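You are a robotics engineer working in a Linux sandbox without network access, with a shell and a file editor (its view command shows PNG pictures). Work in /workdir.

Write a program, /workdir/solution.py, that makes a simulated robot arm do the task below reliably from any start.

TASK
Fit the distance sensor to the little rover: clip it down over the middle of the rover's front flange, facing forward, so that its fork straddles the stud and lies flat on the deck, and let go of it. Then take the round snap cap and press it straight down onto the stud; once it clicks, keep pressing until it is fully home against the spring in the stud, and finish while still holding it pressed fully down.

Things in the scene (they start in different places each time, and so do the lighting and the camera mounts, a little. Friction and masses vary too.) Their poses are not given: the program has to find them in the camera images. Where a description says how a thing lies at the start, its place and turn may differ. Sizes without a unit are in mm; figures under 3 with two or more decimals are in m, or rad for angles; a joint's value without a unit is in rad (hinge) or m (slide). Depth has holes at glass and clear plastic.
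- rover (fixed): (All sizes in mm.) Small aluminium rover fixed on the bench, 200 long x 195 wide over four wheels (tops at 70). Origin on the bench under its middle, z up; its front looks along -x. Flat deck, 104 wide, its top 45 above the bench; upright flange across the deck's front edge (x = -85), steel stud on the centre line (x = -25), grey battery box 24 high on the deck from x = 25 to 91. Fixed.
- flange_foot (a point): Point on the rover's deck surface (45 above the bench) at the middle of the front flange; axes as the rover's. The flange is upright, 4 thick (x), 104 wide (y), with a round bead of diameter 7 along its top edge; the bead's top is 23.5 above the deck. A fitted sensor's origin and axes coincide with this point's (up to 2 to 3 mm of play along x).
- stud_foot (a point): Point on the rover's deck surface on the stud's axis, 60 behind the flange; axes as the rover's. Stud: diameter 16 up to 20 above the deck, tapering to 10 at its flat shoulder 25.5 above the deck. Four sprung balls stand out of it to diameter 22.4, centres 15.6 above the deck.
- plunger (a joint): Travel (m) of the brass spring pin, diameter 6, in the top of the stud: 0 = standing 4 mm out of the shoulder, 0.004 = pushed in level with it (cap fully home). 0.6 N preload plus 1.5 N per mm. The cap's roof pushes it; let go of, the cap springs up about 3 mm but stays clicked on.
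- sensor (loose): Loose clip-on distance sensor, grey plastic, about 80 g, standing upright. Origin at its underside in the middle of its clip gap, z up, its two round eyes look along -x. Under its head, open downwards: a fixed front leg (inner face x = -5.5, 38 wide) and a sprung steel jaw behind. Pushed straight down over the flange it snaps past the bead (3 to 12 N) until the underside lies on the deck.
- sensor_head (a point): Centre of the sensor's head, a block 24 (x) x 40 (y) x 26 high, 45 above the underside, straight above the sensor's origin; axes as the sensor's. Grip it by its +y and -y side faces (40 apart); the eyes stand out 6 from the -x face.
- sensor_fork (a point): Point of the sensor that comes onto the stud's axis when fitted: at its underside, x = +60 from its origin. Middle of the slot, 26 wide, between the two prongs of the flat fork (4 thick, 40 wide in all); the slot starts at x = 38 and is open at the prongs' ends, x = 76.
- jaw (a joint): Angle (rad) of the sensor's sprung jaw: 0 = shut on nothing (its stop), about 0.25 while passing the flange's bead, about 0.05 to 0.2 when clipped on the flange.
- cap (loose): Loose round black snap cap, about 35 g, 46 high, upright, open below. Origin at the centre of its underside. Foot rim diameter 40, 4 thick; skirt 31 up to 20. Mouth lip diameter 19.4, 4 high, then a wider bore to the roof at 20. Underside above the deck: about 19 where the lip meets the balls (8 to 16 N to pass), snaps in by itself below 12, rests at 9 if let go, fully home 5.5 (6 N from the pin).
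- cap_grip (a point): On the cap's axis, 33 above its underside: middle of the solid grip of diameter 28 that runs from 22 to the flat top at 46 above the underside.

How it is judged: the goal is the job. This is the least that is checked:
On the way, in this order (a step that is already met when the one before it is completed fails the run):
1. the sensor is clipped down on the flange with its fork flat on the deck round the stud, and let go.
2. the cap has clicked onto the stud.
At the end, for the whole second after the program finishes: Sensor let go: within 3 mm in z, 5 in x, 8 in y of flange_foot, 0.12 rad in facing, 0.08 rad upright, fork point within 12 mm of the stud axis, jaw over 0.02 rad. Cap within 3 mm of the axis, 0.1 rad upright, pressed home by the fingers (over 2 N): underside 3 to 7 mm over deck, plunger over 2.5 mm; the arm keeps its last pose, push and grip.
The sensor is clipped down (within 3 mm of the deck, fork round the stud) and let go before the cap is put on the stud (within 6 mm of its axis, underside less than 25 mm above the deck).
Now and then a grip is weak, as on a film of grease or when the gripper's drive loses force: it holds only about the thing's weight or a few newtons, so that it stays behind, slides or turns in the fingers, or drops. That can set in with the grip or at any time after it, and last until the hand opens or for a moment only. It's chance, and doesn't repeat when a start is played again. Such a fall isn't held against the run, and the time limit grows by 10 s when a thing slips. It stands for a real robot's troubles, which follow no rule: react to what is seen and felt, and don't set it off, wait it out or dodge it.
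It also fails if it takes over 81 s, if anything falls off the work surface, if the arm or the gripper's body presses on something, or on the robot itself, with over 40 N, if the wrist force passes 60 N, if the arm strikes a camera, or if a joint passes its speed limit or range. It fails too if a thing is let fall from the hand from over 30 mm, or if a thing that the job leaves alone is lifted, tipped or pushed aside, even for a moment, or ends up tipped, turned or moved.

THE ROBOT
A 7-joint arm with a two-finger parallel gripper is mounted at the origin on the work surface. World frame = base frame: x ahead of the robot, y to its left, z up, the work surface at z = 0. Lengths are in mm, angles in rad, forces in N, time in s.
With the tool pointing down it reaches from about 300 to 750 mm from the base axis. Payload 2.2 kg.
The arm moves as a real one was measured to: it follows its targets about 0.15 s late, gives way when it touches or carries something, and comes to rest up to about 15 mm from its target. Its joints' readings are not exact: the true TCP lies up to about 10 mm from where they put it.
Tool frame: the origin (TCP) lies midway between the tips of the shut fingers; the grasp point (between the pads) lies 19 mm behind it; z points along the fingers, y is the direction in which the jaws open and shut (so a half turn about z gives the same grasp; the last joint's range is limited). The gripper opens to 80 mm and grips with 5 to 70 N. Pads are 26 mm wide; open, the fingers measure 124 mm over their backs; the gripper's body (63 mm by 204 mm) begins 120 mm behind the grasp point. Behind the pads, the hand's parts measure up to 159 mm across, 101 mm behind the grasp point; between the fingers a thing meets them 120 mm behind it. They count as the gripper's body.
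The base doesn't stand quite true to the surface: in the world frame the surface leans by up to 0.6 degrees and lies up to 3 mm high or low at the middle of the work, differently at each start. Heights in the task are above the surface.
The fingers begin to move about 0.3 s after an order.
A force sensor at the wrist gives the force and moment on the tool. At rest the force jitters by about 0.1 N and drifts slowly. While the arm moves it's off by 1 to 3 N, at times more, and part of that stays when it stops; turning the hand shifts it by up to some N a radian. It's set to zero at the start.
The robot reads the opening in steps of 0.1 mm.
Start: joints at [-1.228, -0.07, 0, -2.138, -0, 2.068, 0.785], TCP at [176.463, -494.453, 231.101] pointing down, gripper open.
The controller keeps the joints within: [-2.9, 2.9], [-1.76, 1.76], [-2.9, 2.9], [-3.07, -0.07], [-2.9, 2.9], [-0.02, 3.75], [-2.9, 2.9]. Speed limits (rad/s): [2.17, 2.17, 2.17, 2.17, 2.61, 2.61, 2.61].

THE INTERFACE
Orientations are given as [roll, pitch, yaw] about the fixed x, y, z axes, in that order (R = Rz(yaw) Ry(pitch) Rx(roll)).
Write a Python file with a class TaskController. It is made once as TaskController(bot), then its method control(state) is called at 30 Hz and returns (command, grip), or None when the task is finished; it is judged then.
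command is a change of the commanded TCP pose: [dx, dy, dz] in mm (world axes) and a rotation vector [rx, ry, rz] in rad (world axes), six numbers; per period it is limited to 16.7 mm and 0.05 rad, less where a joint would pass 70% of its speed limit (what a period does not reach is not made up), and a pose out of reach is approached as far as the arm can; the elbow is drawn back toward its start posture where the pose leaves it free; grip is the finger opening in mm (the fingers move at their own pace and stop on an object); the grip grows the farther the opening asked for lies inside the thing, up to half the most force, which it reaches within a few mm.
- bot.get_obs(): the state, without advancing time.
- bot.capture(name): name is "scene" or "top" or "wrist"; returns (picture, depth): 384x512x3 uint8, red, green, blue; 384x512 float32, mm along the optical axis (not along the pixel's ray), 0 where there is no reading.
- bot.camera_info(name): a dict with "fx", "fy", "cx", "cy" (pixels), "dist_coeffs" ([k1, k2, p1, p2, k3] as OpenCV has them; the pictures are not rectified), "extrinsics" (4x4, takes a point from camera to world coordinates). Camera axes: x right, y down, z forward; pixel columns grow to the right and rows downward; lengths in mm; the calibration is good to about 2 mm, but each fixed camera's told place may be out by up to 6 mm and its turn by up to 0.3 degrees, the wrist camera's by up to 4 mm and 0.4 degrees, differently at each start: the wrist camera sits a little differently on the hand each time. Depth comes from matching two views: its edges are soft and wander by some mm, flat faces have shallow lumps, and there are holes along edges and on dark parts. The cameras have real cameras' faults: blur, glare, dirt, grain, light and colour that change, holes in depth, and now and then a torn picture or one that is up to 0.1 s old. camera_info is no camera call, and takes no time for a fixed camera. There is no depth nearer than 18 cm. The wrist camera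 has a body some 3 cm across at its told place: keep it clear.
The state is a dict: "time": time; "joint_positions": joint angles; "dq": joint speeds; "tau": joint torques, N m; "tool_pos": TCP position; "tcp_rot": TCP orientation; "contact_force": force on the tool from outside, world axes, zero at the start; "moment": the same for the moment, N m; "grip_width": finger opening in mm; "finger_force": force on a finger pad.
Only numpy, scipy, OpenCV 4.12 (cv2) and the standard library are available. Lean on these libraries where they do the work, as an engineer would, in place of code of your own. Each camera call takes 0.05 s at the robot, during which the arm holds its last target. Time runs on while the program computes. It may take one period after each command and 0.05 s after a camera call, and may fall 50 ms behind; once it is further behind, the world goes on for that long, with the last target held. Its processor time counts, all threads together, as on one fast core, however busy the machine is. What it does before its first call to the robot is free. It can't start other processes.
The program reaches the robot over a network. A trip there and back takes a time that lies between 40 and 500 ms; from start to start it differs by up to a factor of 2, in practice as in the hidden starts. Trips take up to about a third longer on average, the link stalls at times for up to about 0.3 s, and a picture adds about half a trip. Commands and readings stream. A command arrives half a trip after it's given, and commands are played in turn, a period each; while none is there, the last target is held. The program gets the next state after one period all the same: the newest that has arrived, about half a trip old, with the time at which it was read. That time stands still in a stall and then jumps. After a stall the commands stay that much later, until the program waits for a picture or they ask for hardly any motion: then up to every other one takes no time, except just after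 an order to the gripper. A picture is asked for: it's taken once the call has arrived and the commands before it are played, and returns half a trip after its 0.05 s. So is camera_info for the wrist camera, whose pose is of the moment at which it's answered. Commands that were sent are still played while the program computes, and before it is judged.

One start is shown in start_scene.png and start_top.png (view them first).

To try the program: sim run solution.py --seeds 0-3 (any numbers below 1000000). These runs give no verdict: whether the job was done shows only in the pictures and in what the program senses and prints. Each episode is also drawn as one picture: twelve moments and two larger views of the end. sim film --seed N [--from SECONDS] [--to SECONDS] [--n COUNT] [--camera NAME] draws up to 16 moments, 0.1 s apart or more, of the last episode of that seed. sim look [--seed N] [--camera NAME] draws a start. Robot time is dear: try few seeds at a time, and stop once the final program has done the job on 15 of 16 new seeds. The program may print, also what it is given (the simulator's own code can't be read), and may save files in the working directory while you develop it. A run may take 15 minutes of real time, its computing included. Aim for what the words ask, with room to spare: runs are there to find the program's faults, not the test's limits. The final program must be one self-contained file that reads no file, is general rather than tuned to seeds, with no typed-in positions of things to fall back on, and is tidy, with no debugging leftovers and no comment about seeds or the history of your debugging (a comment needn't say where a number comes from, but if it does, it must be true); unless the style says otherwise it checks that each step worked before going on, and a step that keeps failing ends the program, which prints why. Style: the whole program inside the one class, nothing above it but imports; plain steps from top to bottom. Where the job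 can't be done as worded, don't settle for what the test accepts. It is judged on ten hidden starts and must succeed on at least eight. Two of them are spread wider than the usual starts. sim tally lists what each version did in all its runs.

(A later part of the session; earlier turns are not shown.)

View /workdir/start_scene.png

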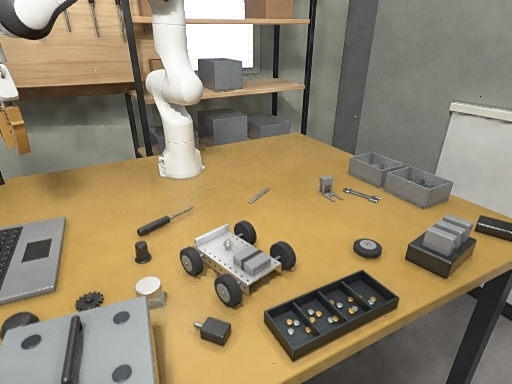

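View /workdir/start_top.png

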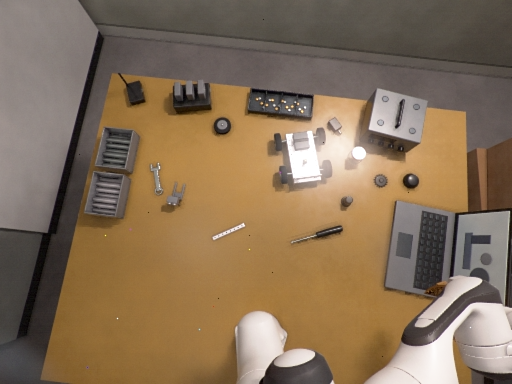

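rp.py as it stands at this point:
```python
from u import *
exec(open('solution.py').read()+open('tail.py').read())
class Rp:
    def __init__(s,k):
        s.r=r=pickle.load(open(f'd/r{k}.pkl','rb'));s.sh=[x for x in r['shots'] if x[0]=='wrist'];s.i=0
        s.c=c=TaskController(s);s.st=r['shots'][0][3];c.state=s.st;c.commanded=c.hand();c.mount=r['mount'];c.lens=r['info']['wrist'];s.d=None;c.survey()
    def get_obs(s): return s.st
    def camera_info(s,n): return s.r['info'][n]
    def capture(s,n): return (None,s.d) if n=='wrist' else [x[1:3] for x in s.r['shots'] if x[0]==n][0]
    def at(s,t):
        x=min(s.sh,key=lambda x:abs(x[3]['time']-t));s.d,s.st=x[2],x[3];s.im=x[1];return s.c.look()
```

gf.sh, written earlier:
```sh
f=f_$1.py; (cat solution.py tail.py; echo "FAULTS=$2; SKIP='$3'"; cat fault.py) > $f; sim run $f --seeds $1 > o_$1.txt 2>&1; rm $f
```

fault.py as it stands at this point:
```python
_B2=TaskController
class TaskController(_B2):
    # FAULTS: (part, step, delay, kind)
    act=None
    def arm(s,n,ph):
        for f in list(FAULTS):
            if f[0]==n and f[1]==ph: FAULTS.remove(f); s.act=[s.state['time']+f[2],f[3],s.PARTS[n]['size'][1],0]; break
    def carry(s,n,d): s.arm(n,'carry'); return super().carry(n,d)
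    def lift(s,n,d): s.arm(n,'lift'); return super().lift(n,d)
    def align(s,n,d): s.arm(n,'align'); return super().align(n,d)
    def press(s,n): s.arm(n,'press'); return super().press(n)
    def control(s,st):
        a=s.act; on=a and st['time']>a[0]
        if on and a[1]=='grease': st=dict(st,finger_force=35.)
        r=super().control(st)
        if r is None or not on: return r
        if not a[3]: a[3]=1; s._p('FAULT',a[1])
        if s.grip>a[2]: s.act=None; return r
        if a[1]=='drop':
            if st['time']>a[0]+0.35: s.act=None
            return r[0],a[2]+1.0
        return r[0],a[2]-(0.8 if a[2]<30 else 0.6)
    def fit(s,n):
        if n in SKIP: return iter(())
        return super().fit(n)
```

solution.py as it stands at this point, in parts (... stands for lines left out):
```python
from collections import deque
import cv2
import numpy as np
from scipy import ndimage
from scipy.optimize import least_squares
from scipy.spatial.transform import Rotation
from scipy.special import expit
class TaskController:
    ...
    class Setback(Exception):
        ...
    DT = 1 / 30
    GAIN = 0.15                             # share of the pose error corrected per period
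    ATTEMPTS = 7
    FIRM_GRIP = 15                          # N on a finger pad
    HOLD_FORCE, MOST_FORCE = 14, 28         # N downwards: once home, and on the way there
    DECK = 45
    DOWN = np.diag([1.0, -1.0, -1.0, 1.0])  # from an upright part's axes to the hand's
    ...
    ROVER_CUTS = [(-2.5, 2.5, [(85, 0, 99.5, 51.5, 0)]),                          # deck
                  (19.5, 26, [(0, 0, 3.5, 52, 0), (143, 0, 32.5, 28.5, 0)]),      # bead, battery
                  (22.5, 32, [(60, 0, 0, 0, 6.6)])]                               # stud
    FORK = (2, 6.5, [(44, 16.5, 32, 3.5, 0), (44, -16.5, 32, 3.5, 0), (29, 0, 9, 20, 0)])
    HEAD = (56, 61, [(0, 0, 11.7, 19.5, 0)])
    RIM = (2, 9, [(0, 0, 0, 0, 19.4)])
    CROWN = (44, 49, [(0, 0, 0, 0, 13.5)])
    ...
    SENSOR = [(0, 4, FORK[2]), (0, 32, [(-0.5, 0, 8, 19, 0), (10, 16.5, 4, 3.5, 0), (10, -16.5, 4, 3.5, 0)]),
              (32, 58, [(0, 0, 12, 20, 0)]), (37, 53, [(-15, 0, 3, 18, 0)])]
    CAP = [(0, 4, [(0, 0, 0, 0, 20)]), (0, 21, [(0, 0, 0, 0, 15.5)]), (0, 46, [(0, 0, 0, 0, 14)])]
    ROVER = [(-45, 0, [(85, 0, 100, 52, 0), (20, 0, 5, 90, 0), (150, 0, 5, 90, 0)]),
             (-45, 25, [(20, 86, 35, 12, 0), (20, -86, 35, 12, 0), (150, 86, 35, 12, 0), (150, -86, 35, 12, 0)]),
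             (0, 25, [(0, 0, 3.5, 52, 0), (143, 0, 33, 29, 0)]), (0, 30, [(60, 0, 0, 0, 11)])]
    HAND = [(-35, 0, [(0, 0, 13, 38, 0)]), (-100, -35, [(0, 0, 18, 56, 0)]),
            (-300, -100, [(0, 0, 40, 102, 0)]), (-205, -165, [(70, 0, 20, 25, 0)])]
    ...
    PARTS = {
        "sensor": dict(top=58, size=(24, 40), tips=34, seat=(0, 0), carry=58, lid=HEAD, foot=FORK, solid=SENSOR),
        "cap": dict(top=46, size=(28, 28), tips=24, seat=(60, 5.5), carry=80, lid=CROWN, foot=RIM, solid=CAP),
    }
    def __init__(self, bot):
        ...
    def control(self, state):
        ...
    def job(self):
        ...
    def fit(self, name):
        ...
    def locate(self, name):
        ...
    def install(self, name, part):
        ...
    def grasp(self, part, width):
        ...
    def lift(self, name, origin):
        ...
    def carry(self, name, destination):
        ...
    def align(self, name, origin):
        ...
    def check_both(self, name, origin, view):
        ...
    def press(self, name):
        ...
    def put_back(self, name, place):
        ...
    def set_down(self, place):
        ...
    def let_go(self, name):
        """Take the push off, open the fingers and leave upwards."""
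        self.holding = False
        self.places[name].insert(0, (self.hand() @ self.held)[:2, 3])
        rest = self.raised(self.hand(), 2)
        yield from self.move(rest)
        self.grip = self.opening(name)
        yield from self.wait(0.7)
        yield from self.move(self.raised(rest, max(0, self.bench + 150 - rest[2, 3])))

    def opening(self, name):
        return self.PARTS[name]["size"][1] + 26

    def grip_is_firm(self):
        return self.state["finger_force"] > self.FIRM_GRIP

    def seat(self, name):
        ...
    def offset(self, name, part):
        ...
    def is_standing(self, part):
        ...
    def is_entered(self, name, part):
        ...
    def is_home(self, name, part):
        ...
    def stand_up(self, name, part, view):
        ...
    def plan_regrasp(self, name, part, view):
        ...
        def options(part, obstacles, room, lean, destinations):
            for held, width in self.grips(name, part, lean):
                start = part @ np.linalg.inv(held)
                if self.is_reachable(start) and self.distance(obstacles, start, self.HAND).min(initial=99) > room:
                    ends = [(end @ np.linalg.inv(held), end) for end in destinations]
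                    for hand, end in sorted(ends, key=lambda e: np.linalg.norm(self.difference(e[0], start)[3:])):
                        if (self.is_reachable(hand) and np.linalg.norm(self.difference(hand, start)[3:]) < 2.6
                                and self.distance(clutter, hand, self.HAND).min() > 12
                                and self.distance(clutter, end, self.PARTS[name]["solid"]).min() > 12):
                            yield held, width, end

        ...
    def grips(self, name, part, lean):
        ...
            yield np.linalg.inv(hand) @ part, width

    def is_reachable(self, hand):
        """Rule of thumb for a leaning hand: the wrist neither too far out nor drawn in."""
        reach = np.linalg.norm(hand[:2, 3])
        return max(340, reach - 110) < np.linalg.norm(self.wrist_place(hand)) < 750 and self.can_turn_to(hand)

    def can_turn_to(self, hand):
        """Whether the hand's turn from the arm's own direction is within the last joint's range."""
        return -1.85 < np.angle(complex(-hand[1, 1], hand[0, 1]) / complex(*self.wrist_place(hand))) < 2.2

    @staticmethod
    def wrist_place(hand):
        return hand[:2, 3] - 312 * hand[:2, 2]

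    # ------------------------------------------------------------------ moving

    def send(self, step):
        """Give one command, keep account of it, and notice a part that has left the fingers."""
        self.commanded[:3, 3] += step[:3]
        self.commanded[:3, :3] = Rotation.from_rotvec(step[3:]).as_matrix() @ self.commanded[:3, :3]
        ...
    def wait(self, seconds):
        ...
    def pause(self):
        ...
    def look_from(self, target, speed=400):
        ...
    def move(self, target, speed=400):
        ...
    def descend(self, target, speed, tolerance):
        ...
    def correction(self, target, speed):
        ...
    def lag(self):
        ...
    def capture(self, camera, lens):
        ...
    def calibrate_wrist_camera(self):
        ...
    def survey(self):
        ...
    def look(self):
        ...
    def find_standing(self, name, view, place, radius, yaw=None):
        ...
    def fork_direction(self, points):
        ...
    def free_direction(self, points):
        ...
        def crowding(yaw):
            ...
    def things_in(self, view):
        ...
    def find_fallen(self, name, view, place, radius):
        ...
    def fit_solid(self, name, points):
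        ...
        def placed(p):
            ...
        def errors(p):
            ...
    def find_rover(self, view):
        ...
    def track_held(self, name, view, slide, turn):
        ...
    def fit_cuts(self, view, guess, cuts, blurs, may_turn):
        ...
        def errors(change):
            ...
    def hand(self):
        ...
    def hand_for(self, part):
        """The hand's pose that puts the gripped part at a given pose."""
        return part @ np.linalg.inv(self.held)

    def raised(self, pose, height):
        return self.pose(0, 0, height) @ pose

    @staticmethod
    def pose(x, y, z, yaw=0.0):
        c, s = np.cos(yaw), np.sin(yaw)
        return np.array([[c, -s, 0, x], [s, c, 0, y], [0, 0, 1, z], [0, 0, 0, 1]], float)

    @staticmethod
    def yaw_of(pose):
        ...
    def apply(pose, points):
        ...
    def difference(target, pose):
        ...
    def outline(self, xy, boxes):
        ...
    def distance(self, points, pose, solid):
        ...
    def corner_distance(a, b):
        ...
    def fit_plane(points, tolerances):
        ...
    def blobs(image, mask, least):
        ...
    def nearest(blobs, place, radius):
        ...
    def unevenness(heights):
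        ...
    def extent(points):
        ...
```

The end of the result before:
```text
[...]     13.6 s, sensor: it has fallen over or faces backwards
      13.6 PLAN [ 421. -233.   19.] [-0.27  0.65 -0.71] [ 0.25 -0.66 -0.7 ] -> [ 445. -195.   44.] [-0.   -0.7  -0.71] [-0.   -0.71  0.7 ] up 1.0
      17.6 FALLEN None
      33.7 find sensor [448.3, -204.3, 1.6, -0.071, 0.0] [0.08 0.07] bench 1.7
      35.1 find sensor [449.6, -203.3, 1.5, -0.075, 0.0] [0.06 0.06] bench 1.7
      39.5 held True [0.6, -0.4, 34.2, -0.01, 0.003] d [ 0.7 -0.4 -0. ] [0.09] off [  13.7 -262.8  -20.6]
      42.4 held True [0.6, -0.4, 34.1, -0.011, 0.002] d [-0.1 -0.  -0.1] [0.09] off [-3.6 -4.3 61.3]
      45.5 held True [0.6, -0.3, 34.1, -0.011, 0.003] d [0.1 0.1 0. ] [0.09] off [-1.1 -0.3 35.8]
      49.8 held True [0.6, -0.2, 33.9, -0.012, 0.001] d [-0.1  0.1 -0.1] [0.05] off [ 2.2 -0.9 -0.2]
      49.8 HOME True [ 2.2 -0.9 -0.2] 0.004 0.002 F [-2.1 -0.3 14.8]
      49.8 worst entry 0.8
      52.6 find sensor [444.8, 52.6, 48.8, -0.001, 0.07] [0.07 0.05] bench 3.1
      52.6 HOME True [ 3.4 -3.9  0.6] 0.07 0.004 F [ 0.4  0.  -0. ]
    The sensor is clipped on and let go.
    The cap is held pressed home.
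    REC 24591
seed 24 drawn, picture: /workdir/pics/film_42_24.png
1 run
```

```bash
cd /workdir; python3 - <<'E'
s=open('solution.py').read()
def rep(a,b):
    global s
    assert s.count(a)==1,(s.count(a),a)
    s=s.replace(a,b)
def between(a,b,new):
    global s
    i=s.index(a);j=s.index(b,i);s=s[:i]+new+s[j:]
between("        rest = self.raised(self.hand(), 2)","    def opening",'''        push = np.clip(self.state["contact_force"][2], 0, self.MOST_FORCE)
        yield from self.move(self.raised(self.commanded, push / self.STIFFNESS))
        self.grip = self.opening(name)
        yield from self.wait(0.7)
        yield from self.move(self.raised(self.commanded, max(0, self.bench + 150 - self.hand()[2, 3])))

''')
rep("    DECK = 45\n","    STIFFNESS = 1.0                         # N per mm that the arm gives way upwards\n    DECK = 45\n")
rep("np.linalg.norm(self.difference(hand, start)[3:]) < 2.6","abs(self.heading(hand) - self.heading(start)) < 2.4")
between('''    def can_turn_to''','''    @staticmethod
    def wrist_place''','''    def can_turn_to(self, hand):
        """Whether the hand's heading is within the last joint's range."""
        return -1.85 < self.heading(hand) < 2.2

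    def heading(self, hand):
        """The hand's turn about the vertical, from the direction in which the arm reaches."""
        return np.angle(complex(-hand[1, 1], hand[0, 1]) / complex(*self.wrist_place(hand)))

''')
open('solution.py','w').write(s)
t=open('fault.py').read().replace("(0.8 if a[2]<30 else 0.6)","(0.8 if a[2]<30 else 0.2)")
open('fault.py','w').write(t)
E
sh gf.sh 23 "[('cap','carry',0.4,'drop')]" sensor & sh gf.sh 25 "[('sensor','press',1.2,'grease'),('cap','press',1.2,'weak')]" none & sh gf.sh 11 "[('sensor','carry',1.0,'drop')]" cap & sh gf.sh 26 "[('cap','carry',1.3,'drop')]" none & wait; cat o_23.txt o_25.txt o_11.txt o_26.txt | grep -vE "rover True|solid|held True"
```

```text
seed 23: ran (16.84 s, 0.68 s of it while the program computed)
  peaks (forces smoothed over 0.04 s; joint_speed as a share of its limit): {'wrist_N': 4.59, 'joint_speed': 0.37}
  printed:
    The sensor is clipped on and let go.
      5.0 find cap [452.8, 294.5, 6.3, -0.279, 0.0] [0.08 0.13] bench 6.3
      6.4 find cap [453.4, 294.9, 5.8, -0.279, 0.0] [0.05 0.1 ] bench 5.7
      11.5 FAULT drop
      11.9 WEAK 10.1 25.8 [468. 297. 130.]
    12.5 s, cap: it is no longer in the fingers
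      12.5 firm/open 0.0 16.6 [476. 260. 150.]
      15.2 find cap None None bench 6.9
      15.2 FALLEN (array([482.6, 237.8,  26.7]), array([ 0.35, -0.93, -0.13]), array([-0.91, -0.31, -0.26]))
    15.2 s, cap: it has fallen over or faces backwards
    Stopped: the cap lies where the hand cannot stand it up
    REC 24986
seed 23 drawn, picture: /workdir/pics/film_44_23.png
1 run
seed 25: ran (69.97 s, 2.07 s of it while the program computed)
  peaks (forces smoothed over 0.04 s; joint_speed as a share of its limit): {'wrist_N': 20.28, 'joint_speed': 0.49}
  printed:
      3.0 find sensor [394.7, -393.9, 6.8, 0.156, 0.0] [0.07 0.06] bench 6.9
      4.4 find sensor [395.7, -394.0, 6.7, 0.153, 0.0] [0.06 0.05] bench 6.9
    7.4 s, sensor: no firm grip
      10.2 find sensor [394.4, -393.6, 7.7, 0.155, 0.0] [0.08 0.07] bench 7.8
      11.4 find sensor [396.4, -395.7, 7.7, 0.164, 0.0] [0.07 0.04] bench 7.8
      22.1 FAULT grease
    24.4 s, sensor: it slips in the fingers under the push
      27.0 find sensor [586.0, -137.6, 63.4, -0.104, 0.186] [0.07 0.05] bench 4.4
      27.0 HOME False [ 1.  -0.2 14. ] 0.186 0.002 F [ 0.2 -0.1 -0.2]
      28.1 find sensor [586.6, -138.8, 65.9, -0.104, 0.198] [0.05 0.05] bench 6.9
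      40.1 HOME True [ 2.1  0.  -0.2] 0.002 0.001 F [-3.8  1.3 16.6]
      40.1 worst entry 0.9
      42.7 find sensor [588.2, -137.7, 49.9, -0.105, 0.064] [0.06 0.04] bench 4.5
      42.7 HOME True [3.3 0.1 0.4] 0.064 0.003 F [-0.2  0.2  0. ]
    The sensor is clipped on and let go.
      45.0 find cap [431.8, 206.4, 5.0, -0.102, 0.0] [0.05 0.14] bench 5.0
      46.2 find cap [431.1, 207.6, 4.5, -0.102, 0.0] [0.04 0.1 ] bench 4.6
      58.0 FAULT weak
      58.4 WEAK 4.0 26.6 [ 647. -144.   93.]
    58.6 s, cap: it slips in the fingers under the push
      58.6 firm/open 1.8 27.2 [ 647. -144.   93.]
      61.1 find cap [645.2, -143.5, 67.6, -0.104, 0.0] [0.06 0.11] bench 4.0
      62.3 find cap [646.8, -144.0, 69.1, -0.104, 0.0] [0.05 0.08] bench 5.5
      68.5 HOME True [ 0.1 -0.4  5.5] 0.005 0 F [-1.2  0.3 15.1]
      68.5 worst entry 3.0
    The cap is held pressed home.
    REC 24826
seed 25 drawn, picture: /workdir/pics/film_45_25.png
1 run
seed 11: ran (35.83 s, 1.23 s of it while the program computed)
  peaks (forces smoothed over 0.04 s; joint_speed as a share of its limit): {'wrist_N': 14.52, 'joint_speed': 0.4}
  printed:
      5.1 find sensor [507.7, 295.8, -0.3, -0.769, 0.0] [0.09 0.09] bench -0.3
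      6.6 find sensor [508.5, 296.2, -0.2, -0.771, 0.0] [0.05 0.05] bench -0.1
      12.1 FAULT drop
      12.5 WEAK 14.1 38.8 [460. 204. 130.]
      13.3 held False [-1.3, 0.5, 32.9, -0.01, 0.01] d [0. 0. 0.] [0.43] off [-1.2 -5.6 59.5]
    13.5 s, sensor: it is no longer in the fingers
      13.5 firm/open 0.0 28.0 [410. 143. 137.]
      15.8 find sensor [458.4, 151.4, 45.0, 0.4, 0.0] [0.07 0.1 ] bench -0.0
      15.8 HOME False [42.  20.4 -0.1] 0.0 0.74 F [ 0.4 -0.1  0.2]
      17.7 find sensor [459.3, 150.3, 45.5, 0.403, 0.0] [0.07 0.11] bench 0.6
      31.5 HOME True [2.2 0.4 0.2] 0.01 0.004 F [-1.7 -1.5 14.5]
      31.5 worst entry 0.7
      34.2 find sensor [414.4, 145.3, 45.2, -0.34, 0.043] [0.06 0.06] bench -0.3
      34.2 HOME True [ 2.8 -0.1  0.4] 0.043 0.002 F [-0.  -0.4  0.1]
    The sensor is clipped on and let go.
    The cap is held pressed home.
    REC 23364
seed 11 drawn, picture: /workdir/pics/film_46_11.png
1 run
seed 26: ran (37.77 s, 1.53 s of it while the program computed)
  peaks (forces smoothed over 0.04 s; joint_speed as a share of its limit): {'wrist_N': 13.41, 'joint_speed': 0.38}
  printed:
      4.9 find sensor [593.1, 340.0, 0.5, -0.338, 0.0] [0.11 0.08] bench 0.6
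      6.4 find sensor [592.9, 342.6, 1.7, -0.337, 0.0] [0.07 0.05] bench 1.8
      10.5 WEAK 19.0 38.4 [597. 343.  54.]
      19.2 firm/open 35.0 37.7 [458. -34.  91.]
      21.1 HOME True [ 2.4  0.  -0.2] 0.01 0.003 F [-2.   0.4 13.3]
      21.1 worst entry 0.6
      23.9 find sensor [457.9, -34.3, 46.6, 0.132, 0.048] [0.07 0.06] bench 1.4
      23.9 HOME True [2.9 0.3 0.2] 0.048 0.005 F [ 0.   0.2 -0.4]
    The sensor is clipped on and let go.
      25.5 find cap [514.1, -221.1, 2.9, 0.13, 0.0] [0.06 0.15] bench 3.1
      27.1 find cap [514.8, -221.5, 2.8, 0.13, 0.0] [0.06 0.09] bench 2.9
      32.8 FAULT drop
      33.3 WEAK 4.9 26.2 [528. -64. 148.]
      33.9 held False [-1.1, 0.3, 23.8, -0.003, 0.006] d [0. 0. 0.] None off [ 8.1  1.4 76.8]
    34.0 s, cap: it is no longer in the fingers
      34.0 firm/open 0.0 16.0 [525. -26. 149.]
      36.1 find cap None None bench 1.6
      36.1 FALLEN (array([544.9, -30.5,  66.5]), array([ 0.28, -0.95, -0.14]), array([-0.89, -0.2 , -0.42]))
    36.1 s, cap: it has fallen over or faces backwards
    Stopped: the cap lies where the hand cannot stand it up
    REC 26993
seed 26 drawn, picture: /workdir/pics/film_47_26.png
1 run
```

```bash
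cd /workdir; cat > t11.py <<'E'
from rp import *
R=Rp('24986');c=R.c;c.starts={'cap':np.array([452.8,294.5])};v=R.at(15.2);c.find_rover(v);p=c.find_fallen('cap',v,c.hand()[:2,3],300)
around=c.things_in(v).reshape(-1,3);around=around[c.distance(around,p,c.CAP)>8]
spot=c.starts['cap'];cl=c.clutter[np.linalg.norm(c.clutter[:,:2]-spot,axis=1)>45]+[0,0,c.bench]
for h,w in c.grips('cap',p,0):
    s=p@np.linalg.inv(h);print(c.heading(s),c.is_reachable(s),c.distance(around,s,c.HAND).min())
ly=c.pose(-p[0,3],-p[1,3],20-p[2,3])@p
for y in range(0,360,20):
    e=c.pose(*spot,c.bench,np.radians(y))@ly
    print(y,e[:2,2].round(1),[(round(c.heading(s),1),bool(c.is_reachable(s)),round(c.distance(cl,s,c.HAND).min())) for s in [e@np.linalg.inv(h) for h,w in c.grips('cap',e,1)]],[(round(c.heading(s),1),round(c.distance(cl,s,c.HAND).min())) for s in [e@np.linalg.inv(h) for h,w in c.grips('cap',p,0)]])
print(cl[np.linalg.norm(cl[:,:2]-spot,axis=1)<130].round())
E
python3 t11.py
```

```text
  15.2 rover True [449.9, 57.8, 51.9, -0.284] [0.05 0.09 0.12]
  15.2 solid [483. 238.  27.] 1.0
  15.2 FALLEN (array([482.6, 237.8,  26.7]), array([ 0.35, -0.93, -0.13]), array([ 0.21,  0.21, -0.96]))
-1.6026932760091026 True 26.420958802165934
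1.5388993775806905 True 26.420958802165934
0 [ 0.4 -0.9] [(np.float64(-1.3), True, 5), (np.float64(1.8), True, 5)] [(np.float64(-1.7), 93), (np.float64(1.4), 93)]
20 [ 0.6 -0.8] [(np.float64(-1.0), True, -8), (np.float64(2.1), True, -8)] [(np.float64(-1.4), 77), (np.float64(1.8), 77)]
40 [ 0.9 -0.5] [(np.float64(-0.7), True, 9), (np.float64(2.4), False, 9)] [(np.float64(-1.0), 55), (np.float64(2.1), 55)]
60 [ 1.  -0.2] [(np.float64(-0.5), False, 53), (np.float64(2.6), False, 59)] [(np.float64(-0.7), 64), (np.float64(2.4), 64)]
80 [1.  0.2] [(np.float64(-0.3), False, 67), (np.float64(2.9), False, 94)] [(np.float64(-0.4), 72), (np.float64(2.8), 72)]
100 [0.9 0.5] [(np.float64(-0.0), False, 89), (np.float64(3.1), False, 89)] [(np.float64(-0.0), 81), (np.float64(3.1), 81)]
120 [0.6 0.8] [(np.float64(0.2), False, 65), (np.float64(-2.9), False, 71)] [(np.float64(0.3), 105), (np.float64(-2.9), 105)]
140 [0.3 0.9] [(np.float64(0.4), False, 42), (np.float64(-2.7), False, 67)] [(np.float64(0.6), 137), (np.float64(-2.5), 137)]
160 [-0.  1.] [(np.float64(0.7), True, 34), (np.float64(-2.5), False, 79)] [(np.float64(1.0), 157), (np.float64(-2.2), 149)]
180 [-0.4  0.9] [(np.float64(0.9), True, 38), (np.float64(-2.2), False, 68)] [(np.float64(1.3), 156), (np.float64(-1.8), 149)]
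200 [-0.6  0.8] [(np.float64(1.2), True, 68), (np.float64(-1.9), False, 68)] [(np.float64(1.6), 137), (np.float64(-1.5), 137)]
220 [-0.9  0.5] [(np.float64(1.5), True, 101), (np.float64(-1.6), True, 101)] [(np.float64(2.0), 107), (np.float64(-1.1), 107)]
240 [-1.   0.2] [(np.float64(1.9), False, 125), (np.float64(-1.2), False, 125)] [(np.float64(2.4), 81), (np.float64(-0.8), 81)]
260 [-1.  -0.2] [(np.float64(2.4), False, 102), (np.float64(-0.7), False, 102)] [(np.float64(2.7), 72), (np.float64(-0.4), 72)]
280 [-0.9 -0.5] [(np.float64(3.1), False, 63), (np.float64(-0.1), False, 63)] [(np.float64(3.1), 64), (np.float64(-0.0), 64)]
300 [-0.6 -0.8] [(np.float64(-2.6), False, 16), (np.float64(0.6), False, 16)] [(np.float64(-2.8), 55), (np.float64(0.3), 55)]
320 [-0.3 -0.9] [(np.float64(-2.0), False, -9), (np.float64(1.1), False, -9)] [(np.float64(-2.4), 74), (np.float64(0.7), 74)]
340 [ 0. -1.] [(np.float64(-1.6), True, -2), (np.float64(1.5), True, 5)] [(np.float64(-2.1), 93), (np.float64(1.1), 93)]
[]
```

```bash
cd /workdir; sed -i 's/self.heading(start)) < 2.4/self.heading(start)) < 2.8/' solution.py; sh gf.sh 23 "[('cap','carry',0.4,'drop')]" sensor; grep -vE "rover True|solid|held True" o_23.txt; sed -n 1,400p solution.py
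```

```text
seed 23: stopped at 81.00 s: out of time (81.0 s, 1.38 s of it while the program computed)
  peaks (forces smoothed over 0.04 s; joint_speed as a share of its limit): {'wrist_N': 5.51, 'joint_speed': 0.71}
  printed:
    The sensor is clipped on and let go.
      5.0 find cap [452.7, 294.6, 6.4, -0.279, 0.0] [0.09 0.09] bench 6.3
      6.4 find cap [453.5, 294.9, 5.7, -0.279, 0.0] [0.05 0.09] bench 5.7
      11.4 FAULT drop
      11.9 WEAK 10.1 25.8 [468. 296. 136.]
    12.5 s, cap: it is no longer in the fingers
      12.5 firm/open 0.0 16.5 [478. 251. 149.]
      15.2 find cap None None bench 6.9
      15.2 FALLEN (array([480.2, 238.2,  27.1]), array([ 0.38, -0.92, -0.13]), array([ 0.49,  0.32, -0.81]))
    15.2 s, cap: it has fallen over or faces backwards
      15.2 PLAN [493. 206.  13.] [ 0.  0. -1.] [ 0.38 -0.92 -0.  ] -> [451. 329.  13.] [-0.  0. -1.] [-0.04  1.   -0.  ] up -0.13
      18.1 FALLEN (array([482.8, 238.6,  27.3]), array([ 0.37, -0.92, -0.14]), array([-0.85, -0.39,  0.34]))
      35.4 find cap None None bench 6.6
      35.4 FALLEN (array([451.2, 295.2,  26.7]), array([-0.02,  0.99, -0.13]), array([-1.  , -0.02, -0.06]))
    35.4 s, cap: it has fallen over or faces backwards
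      35.4 PLAN [451. 327.  19.] [ 0.01 -0.75 -0.66] [-0.01  0.66 -0.75] -> [453. 298.  39.] [-0.05  0.75 -0.66] [-0.04  0.66  0.75] up 1.0
      40.1 FALLEN (array([454.6, 296. ,  27. ]), array([-0.05,  0.99, -0.15]), array([0.99, 0.06, 0.11]))
    44.0 s, cap: no firm grip
      49.5 find cap None None bench 6.3
      49.5 FALLEN (array([450.5, 294.7,  26.3]), array([-0.01,  0.99, -0.12]), array([-0.88, -0.07, -0.46]))
    49.5 s, cap: it has fallen over or faces backwards
      49.5 PLAN [450. 326.  19.] [ 0.01 -0.75 -0.66] [-0.01  0.66 -0.75] -> [452. 298.  39.] [-0.1   0.74 -0.66] [-0.09  0.66  0.75] up 1.0
      54.0 FALLEN (array([453.3, 296.1,  26.6]), array([-0.02,  0.99, -0.14]), array([-0.26,  0.13,  0.96]))
      71.4 find cap [457.2, 304.5, 6.3, -0.279, 0.0] [0.06 0.1 ] bench 6.3
      72.9 find cap [457.9, 304.4, 6.2, -0.279, 0.0] [0.07 0.09] bench 6.2
    REC 24986
seed 23 drawn, picture: /workdir/pics/film_48_23.png
1 run
from collections import deque

import cv2
import numpy as np
from scipy import ndimage
from scipy.optimize import least_squares
from scipy.spatial.transform import Rotation
from scipy.special import expit


class TaskController:
    """Clips the sensor onto the rover's flange, then presses the cap home on the stud.

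    The fixed cameras give rough places, the wrist camera's depth gives exact poses.
    Poses are 4x4 matrices in mm; the rover's pose is that of its flange foot.
    Steps that move the arm are generators that yield one command per period.
    """

    class Setback(Exception):
        """A step did not work out: the part is let go, looked for and taken again."""

    DT = 1 / 30
    GAIN = 0.15                             # share of the pose error corrected per period
    ATTEMPTS = 7
    FIRM_GRIP = 15                          # N on a finger pad
    HOLD_FORCE, MOST_FORCE = 14, 28         # N downwards: once home, and on the way there
    STIFFNESS = 1.0                         # N per mm that the arm gives way upwards
    DECK = 45
    DOWN = np.diag([1.0, -1.0, -1.0, 1.0])  # from an upright part's axes to the hand's

    # Level cuts through things, as seen from above: (height of the cut, height up to which
    # the thing reaches, boxes), each box as (middle x, middle y, half x, half y, rounding).
    ROVER_CUTS = [(-2.5, 2.5, [(85, 0, 99.5, 51.5, 0)]),                          # deck
                  (19.5, 26, [(0, 0, 3.5, 52, 0), (143, 0, 32.5, 28.5, 0)]),      # bead, battery
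                  (22.5, 32, [(60, 0, 0, 0, 6.6)])]                               # stud
    FORK = (2, 6.5, [(44, 16.5, 32, 3.5, 0), (44, -16.5, 32, 3.5, 0), (29, 0, 9, 20, 0)])
    HEAD = (56, 61, [(0, 0, 11.7, 19.5, 0)])
    RIM = (2, 9, [(0, 0, 0, 0, 19.4)])
    CROWN = (44, 49, [(0, 0, 0, 0, 13.5)])

    # Rough solid shapes, as stacks of (from height, to height, boxes).
    SENSOR = [(0, 4, FORK[2]), (0, 32, [(-0.5, 0, 8, 19, 0), (10, 16.5, 4, 3.5, 0), (10, -16.5, 4, 3.5, 0)]),
              (32, 58, [(0, 0, 12, 20, 0)]), (37, 53, [(-15, 0, 3, 18, 0)])]
    CAP = [(0, 4, [(0, 0, 0, 0, 20)]), (0, 21, [(0, 0, 0, 0, 15.5)]), (0, 46, [(0, 0, 0, 0, 14)])]
    ROVER = [(-45, 0, [(85, 0, 100, 52, 0), (20, 0, 5, 90, 0), (150, 0, 5, 90, 0)]),
             (-45, 25, [(20, 86, 35, 12, 0), (20, -86, 35, 12, 0), (150, 86, 35, 12, 0), (150, -86, 35, 12, 0)]),
             (0, 25, [(0, 0, 3.5, 52, 0), (143, 0, 33, 29, 0)]), (0, 30, [(60, 0, 0, 0, 11)])]
    HAND = [(-35, 0, [(0, 0, 13, 38, 0)]), (-100, -35, [(0, 0, 18, 56, 0)]),
            (-300, -100, [(0, 0, 40, 102, 0)]), (-205, -165, [(70, 0, 20, 25, 0)])]

    # top: height; size: of the top face; tips: fingertips above the underside when gripped;
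    # seat: x and z on the rover when home; carry: underside above the deck on the way there.
    PARTS = {
        "sensor": dict(top=58, size=(24, 40), tips=34, seat=(0, 0), carry=58, lid=HEAD, foot=FORK, solid=SENSOR),
        "cap": dict(top=46, size=(28, 28), tips=24, seat=(60, 5.5), carry=80, lid=CROWN, foot=RIM, solid=CAP),
    }

    def __init__(self, bot):
        self.bot = bot
        self.state = None
        self.grip = 80.0
        self.commanded = None       # the pose that all commands so far add up to
        self.sent = deque(maxlen=40)
        self.clock = 0.0
        self.backlog = 0.0          # how much later than usual commands are played after a stall
        self.trips = []
        self.rays = {}
        self.lens = None
        self.mount = None           # wrist camera in the hand's frame
        self.lean = np.eye(3)       # from the hand's read orientation to its seen one
        self.bench = 0.0
        self.rover = None
        self.clutter = None         # points of all that stood on the bench at the start
        self.places = {}            # where to look for each part, likeliest first
        self.starts = {}            # where each part was first found: a free spot once it is gone
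        self.held = None            # the gripped part in the hand's frame
        self.holding = False
        self.steps = self.job()

    def control(self, state):
        self.state = state
        self.clock = max(self.clock + self.DT, state["time"])
        self.backlog = max(self.backlog, self.clock - state["time"])
        try:
            step = next(self.steps, None)
        except RuntimeError as reason:
            print("Stopped:", reason)
            return None
        return None if step is None else (step, self.grip)

    # ------------------------------------------------------------------ the job

    def job(self):
        self.commanded = self.hand()
        self.calibrate_wrist_camera()
        self.survey()
        yield from self.fit("sensor")
        print("The sensor is clipped on and let go.")
        yield from self.fit("cap")
        print("The cap is held pressed home.")

    def fit(self, name):
        """Take a part to its seat. The sensor is let go and checked, the cap stays held."""
        for attempt in range(self.ATTEMPTS + 1):
            part, view = yield from self.locate(name)
            if name == "sensor" and self.is_home(name, part):
                return
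            if attempt == self.ATTEMPTS:
                raise RuntimeError(f"the {name} is not home after {attempt} attempts")
            try:
                if self.is_standing(part):
                    yield from self.install(name, part)
                    if name == "cap":
                        return
                else:
                    yield from self.stand_up(name, part, view)
            except self.Setback as reason:
                print(f"{self.state['time']:.1f} s, {name}: {reason}")
            yield from self.let_go(name)

    def locate(self, name):
        """Look down on the part's likely places until it is seen; returns its pose and the view."""
        self.grip = self.opening(name)
        for place in self.places[name][:3]:
            for back, height in ((25, 165), (60, 240)):
                above = self.pose(*place, self.bench + height, self.yaw_of(self.rover))
                view = yield from self.look_from(above @ self.pose(-back, 0, 0) @ self.DOWN)
                if np.linalg.norm(place - self.seat("cap")[:2, 3]) < 200:
                    self.find_rover(view)
                part = self.find_standing(name, view, place, 300)
                if part is None and name in self.starts:
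                    part = self.find_fallen(name, view, place, 300)
                if part is not None:
                    self.starts.setdefault(name, part[:2, 3])
                    return part, view
        raise RuntimeError(f"the {name} is nowhere to be seen")

    def install(self, name, part):
        """Take a closer look, grasp the part and press it home, by way of above unless it is in its seat."""
        spec = self.PARTS[name]
        self.held = np.linalg.inv(self.pose(0, 0, spec["tips"]) @ self.DOWN)
        view = yield from self.look_from(self.raised(self.hand_for(part), 55))
        closer = self.find_standing(name, view, part[:2, 3], 40, self.yaw_of(part))
        part = part if closer is None else closer
        yield from self.grasp(part, spec["size"][1])
        if not self.is_entered(name, part):
            yield from self.lift(name, part)
            yield from self.align(name, part)
        yield from self.press(name)

    def grasp(self, part, width):
        target = self.hand_for(part)
        yield from self.descend(target, speed=45, tolerance=2)
        if np.linalg.norm(self.difference(target, self.hand())[:3]) > 5:
            raise self.Setback("the fingers did not get round it")
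        self.grip = width - 12
        for _ in range(round(0.5 / self.DT)):
            yield from self.send(self.correction(target, speed=10))
        yield from self.wait(self.lag() + 0.25)
        self.holding = True
        if not self.grip_is_firm():
            raise self.Setback("no firm grip")
        sideways = self.held[1, 3]
        self.held = np.linalg.inv(self.hand()) @ part
        self.held[1, 3] = sideways      # the fingers centre the part

    def lift(self, name, origin):
        """Lift the part a little and see that it has come along."""
        view = yield from self.look_from(self.raised(self.hand(), 22))
        if not (self.track_held(name, view, slide=3.5, turn=0.06) and self.grip_is_firm()):
            yield from self.set_down(origin)
            raise self.Setback("it slipped on being lifted")

    def carry(self, name, destination):
        """Go straight up to a height that clears the rover, then over the destination, and look."""
        height = self.bench + self.DECK + self.PARTS[name]["carry"]
        up, over = (self.hand_for(self.raised(pose, height - pose[2, 3]))
                    for pose in (self.hand() @ self.held, destination))
        yield from self.move(up, speed=280)
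        return (yield from self.look_from(over, speed=280))

    def align(self, name, origin):
        """Bring the part to just above the stud's tip, seeing part and rover in the same picture."""
        view = yield from self.carry(name, self.seat(name))
        yield from self.check_both(name, origin, view)
        target = self.hand_for(self.raised(self.seat(name), 36))
        yield from self.move(self.raised(target, 20))
        yield from self.pause()
        yield from self.descend(target, speed=25, tolerance=2.5)
        yield from self.check_both(name, origin, self.look())

    def check_both(self, name, origin, view):
        """Measure the rover and the held part, in up to three pictures, or else put the part back."""
        for picture in range(3):
            view = self.look() if picture else view
            if self.track_held(name, view, slide=6, turn=0.15) and self.find_rover(view):
                return
            yield from self.wait(self.DT)
        yield from self.put_back(name, origin)
        raise self.Setback("it has shifted in the fingers, or the rover is not seen clearly")

    def press(self, name):
        """Push the part down past its snap, then see that it is home under a steady force."""
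        home = self.PARTS[name]["seat"][1]
        target = self.hand_for(self.seat(name))
        unloaded = self.state["contact_force"].copy()
        steady = stuck = 0
        for _ in range(round(9 / self.DT)):
            force = self.state["contact_force"] - unloaded
            x, y, height = self.offset(name, self.hand() @ self.held)[0]
            is_down = height < home + 2.5
            wanted = self.HOLD_FORCE if is_down else self.MOST_FORCE
            step = self.correction(target, speed=0)
            step[2] = -np.clip(2 * (wanted - force[2]), -15, 15) * self.DT
            if force[2] > 3:        # in contact: give way sideways
                step[:2] = 0.5 * force[:2] * self.DT
            elif height > 24:       # above the seat: go down only while lined up with it
                step[2] *= np.clip(3 - np.hypot(x, y), 0, 1)
            yield from self.send(step)
            steady = steady + 1 if is_down and abs(force[2] - wanted) < 3 else 0
            stuck = stuck + 1 if force[2] > self.MOST_FORCE - 4 else 0
            if height < home - 4 or (height < 19 and not self.grip_is_firm()):
                raise self.Setback("it slips in the fingers under the push")
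            if steady > 8 or stuck > 30:
                break
        if steady <= 8:
            raise self.Setback("it does not go home")
        view = self.look()
        self.find_rover(view)
        if not (self.track_held(name, view, slide=6, turn=0.1) and self.is_home(name, self.hand() @ self.held)
                and self.grip_is_firm()):
            raise self.Setback("it is not seen firmly held at home")

    def put_back(self, name, place):
        yield from self.carry(name, place)
        yield from self.move(self.raised(self.hand_for(place), 25))
        yield from self.pause()
        yield from self.set_down(place)

    def set_down(self, place):
        """Lower the held part until it bears on what is below."""
        target = self.raised(self.hand_for(place), -8)
        unloaded = self.state["contact_force"][2]
        for _ in range(round(4 / self.DT)):
            if self.state["contact_force"][2] - unloaded > 3 or self.hand()[2, 3] < target[2, 3] + 2:
                return
            yield from self.send(self.correction(target, speed=20))

    def let_go(self, name):
        """Take the push off, open the fingers and leave upwards."""
        self.holding = False
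        self.places[name].insert(0, (self.hand() @ self.held)[:2, 3])
        push = np.clip(self.state["contact_force"][2], 0, self.MOST_FORCE)
        yield from self.move(self.raised(self.commanded, push / self.STIFFNESS))
        self.grip = self.opening(name)
        yield from self.wait(0.7)
        yield from self.move(self.raised(self.commanded, max(0, self.bench + 150 - self.hand()[2, 3])))

    def opening(self, name):
        return self.PARTS[name]["size"][1] + 26

    def grip_is_firm(self):
        return self.state["finger_force"] > self.FIRM_GRIP

    def seat(self, name):
        """The part's pose over its seat, taken down to the deck."""
        return self.rover @ self.pose(self.PARTS[name]["seat"][0], 0, 0)

    def offset(self, name, part):
        """The part's position, tilt and turn relative to its seat on the deck."""
        relative = np.linalg.inv(self.seat(name)) @ part
        turn = abs(self.yaw_of(relative)) if name == "sensor" else 0
        return relative[:3, 3], np.arccos(min(1, relative[2, 2])), turn

    def is_standing(self, part):
        """Upright enough, and facing so, that it can be taken by its top."""
        return part[2, 2] > 0.85 and self.can_turn_to(part @ self.DOWN)

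    def is_entered(self, name, part):
        (x, y, z), tilt, turn = self.offset(name, part)
        return np.hypot(x, y) < 4 and z < 21 and tilt < 0.12 and turn < 0.06

    def is_home(self, name, part):
        """Once let go, the sensor may be rocked forward in its play by its own jaw's spring;
        the cap's rim then presses the fork flat again."""
        (x, y, z), tilt, turn = self.offset(name, part)
        play = (5, 6) if name == "sensor" else (2.8, 2.8)
        return (abs(x) < play[0] and abs(y) < play[1] and abs(z - self.PARTS[name]["seat"][1]) < 1.8
                and tilt < (0.05 if self.holding else 0.1) and turn < 0.09)

    # ------------------------------------------------------------------ a part that fell over

    def stand_up(self, name, part, view):
        """Take the part to its free spot and put it down upright, or else handier for that."""
        print(f"{self.state['time']:.1f} s, {name}: it has fallen over or faces backwards")
        self.held, width, destination = self.plan_regrasp(name, part, view)
        yield from self.move(self.raised(self.hand_for(part), 110))
        view = yield from self.look_from(self.raised(self.hand_for(part), 55))
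        closer = self.find_fallen(name, view, part[:2, 3], 60)
        if closer is not None and closer[:3, 2] @ part[:3, 2] > 0.9:
            middle = np.array([0, 0, self.PARTS[name]["top"] - 12])
            part = self.pose(*(self.apply(closer, middle) - self.apply(part, middle))) @ part
        yield from self.grasp(part, width)
        yield from self.put_back(name, destination)

    def plan_regrasp(self, name, part, view):
        """(part in the hand, width gripped, where to put it): the hand leans one way to take a
        lying part and the other way to stand it up. Without room for that, it is moved as it lies."""
        spot = self.starts[name]
        clutter = self.clutter[np.linalg.norm(self.clutter[:, :2] - spot, axis=1) > 45] + [0, 0, self.bench]
        around = self.things_in(view).reshape(-1, 3)
        around = around[self.distance(around, part, self.PARTS[name]["solid"]) > 8]
        turns = [self.pose(*spot, self.bench, yaw) for yaw in np.radians(range(0, 360, 20))]

        def options(part, obstacles, room, lean, destinations):
            for held, width in self.grips(name, part, lean):
                start = part @ np.linalg.inv(held)
                if self.is_reachable(start) and self.distance(obstacles, start, self.HAND).min(initial=99) > room:
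                    ends = [(end @ np.linalg.inv(held), end) for end in destinations]
                    for hand, end in sorted(ends, key=lambda e: np.linalg.norm(self.difference(e[0], start)[3:])):
                        if (self.is_reachable(hand) and abs(self.heading(hand) - self.heading(start)) < 2.8
                                and self.distance(clutter, hand, self.HAND).min() > 12
                                and self.distance(clutter, end, self.PARTS[name]["solid"]).min() > 12):
                            yield held, width, end

        uprights = [turn for turn in turns if self.is_standing(turn) or name == "cap"]
        for plan in options(part, around, 3, 1, uprights):
            return plan
        lying = self.pose(-part[0, 3], -part[1, 3], 20 - part[2, 3]) @ part
        for plan in options(part, around, 3, 0, [turn @ lying for turn in turns]):
            if any(options(plan[2], clutter, 25, 1, uprights)):
                return plan
        raise RuntimeError(f"the {name} lies where the hand cannot stand it up")

    def grips(self, name, part, lean):
        """Both ways round to grip a part's top with level jaws, the hand upright (lean 0) or
        halfway to the part's own axis (lean 1), each as (part in the hand, width gripped)."""
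        if part[2, 2] < -0.5:
            return
        if name == "cap":
            jaws, width, middle = np.cross(part[:3, 2], [0, 0, 1]), 28, [0, 0, 35]
        elif abs(part[2, 1]) < 0.6:
            jaws, width, middle = part[:3, 1], 40, [0, 0, 45]
        else:
            jaws, width, middle = part[:3, 0], 30, [-3, 0, 45]
        for y in (jaws / np.linalg.norm(jaws), -jaws / np.linalg.norm(jaws)):
            x = np.cross([0, 0, 1] + lean * part[:3, 2], y)
            hand = np.eye(4)
            hand[:3, :3] = np.c_[x / np.linalg.norm(x), y, np.cross(x / np.linalg.norm(x), y)]
            hand[:3, 3] = self.apply(part, np.array(middle)) + (9 - 5 * lean) * hand[:3, 2]
            yield np.linalg.inv(hand) @ part, width

    def is_reachable(self, hand):
        """Rule of thumb for a leaning hand: the wrist neither too far out nor drawn in."""
        reach = np.linalg.norm(hand[:2, 3])
        return max(340, reach - 110) < np.linalg.norm(self.wrist_place(hand)) < 750 and self.can_turn_to(hand)

    def can_turn_to(self, hand):
        """Whether the hand's heading is within the last joint's range."""
        return -1.85 < self.heading(hand) < 2.2

    def heading(self, hand):
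        """The hand's turn about the vertical, from the direction in which the arm reaches."""
        return np.angle(complex(-hand[1, 1], hand[0, 1]) / complex(*self.wrist_place(hand)))

    @staticmethod
    def wrist_place(hand):
        return hand[:2, 3] - 312 * hand[:2, 2]

    # ------------------------------------------------------------------ moving

    def send(self, step):
        """Give one command, keep account of it, and notice a part that has left the fingers."""
        self.commanded[:3, 3] += step[:3]
        self.commanded[:3, :3] = Rotation.from_rotvec(step[3:]).as_matrix() @ self.commanded[:3, :3]
        self.sent.append((self.clock, step))
        if not step.any():
            self.backlog = max(0.0, self.backlog - self.DT / 2)
        yield step
        if self.holding and self.state["grip_width"] < self.grip + 2:
            raise self.Setback("it is no longer in the fingers")

    def wait(self, seconds):
        for _ in range(round(seconds / self.DT)):
            yield from self.send(np.zeros(6))

    def pause(self):
        """Wait until the readings show the end of the last move."""
        until = self.clock
        while self.state["time"] < until + self.lag():
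            yield from self.wait(self.DT)

    def look_from(self, target, speed=400):
        """Move to a pose and take a view there, making up for commands that the arm cut short."""
        for _ in range(3):
            yield from self.move(target, speed)
            yield from self.pause()
            view = self.look()
            gap = self.difference(self.commanded, self.hand())
            if np.linalg.norm(gap[:3]) < 18 and np.linalg.norm(gap[3:]) < 0.09:
```

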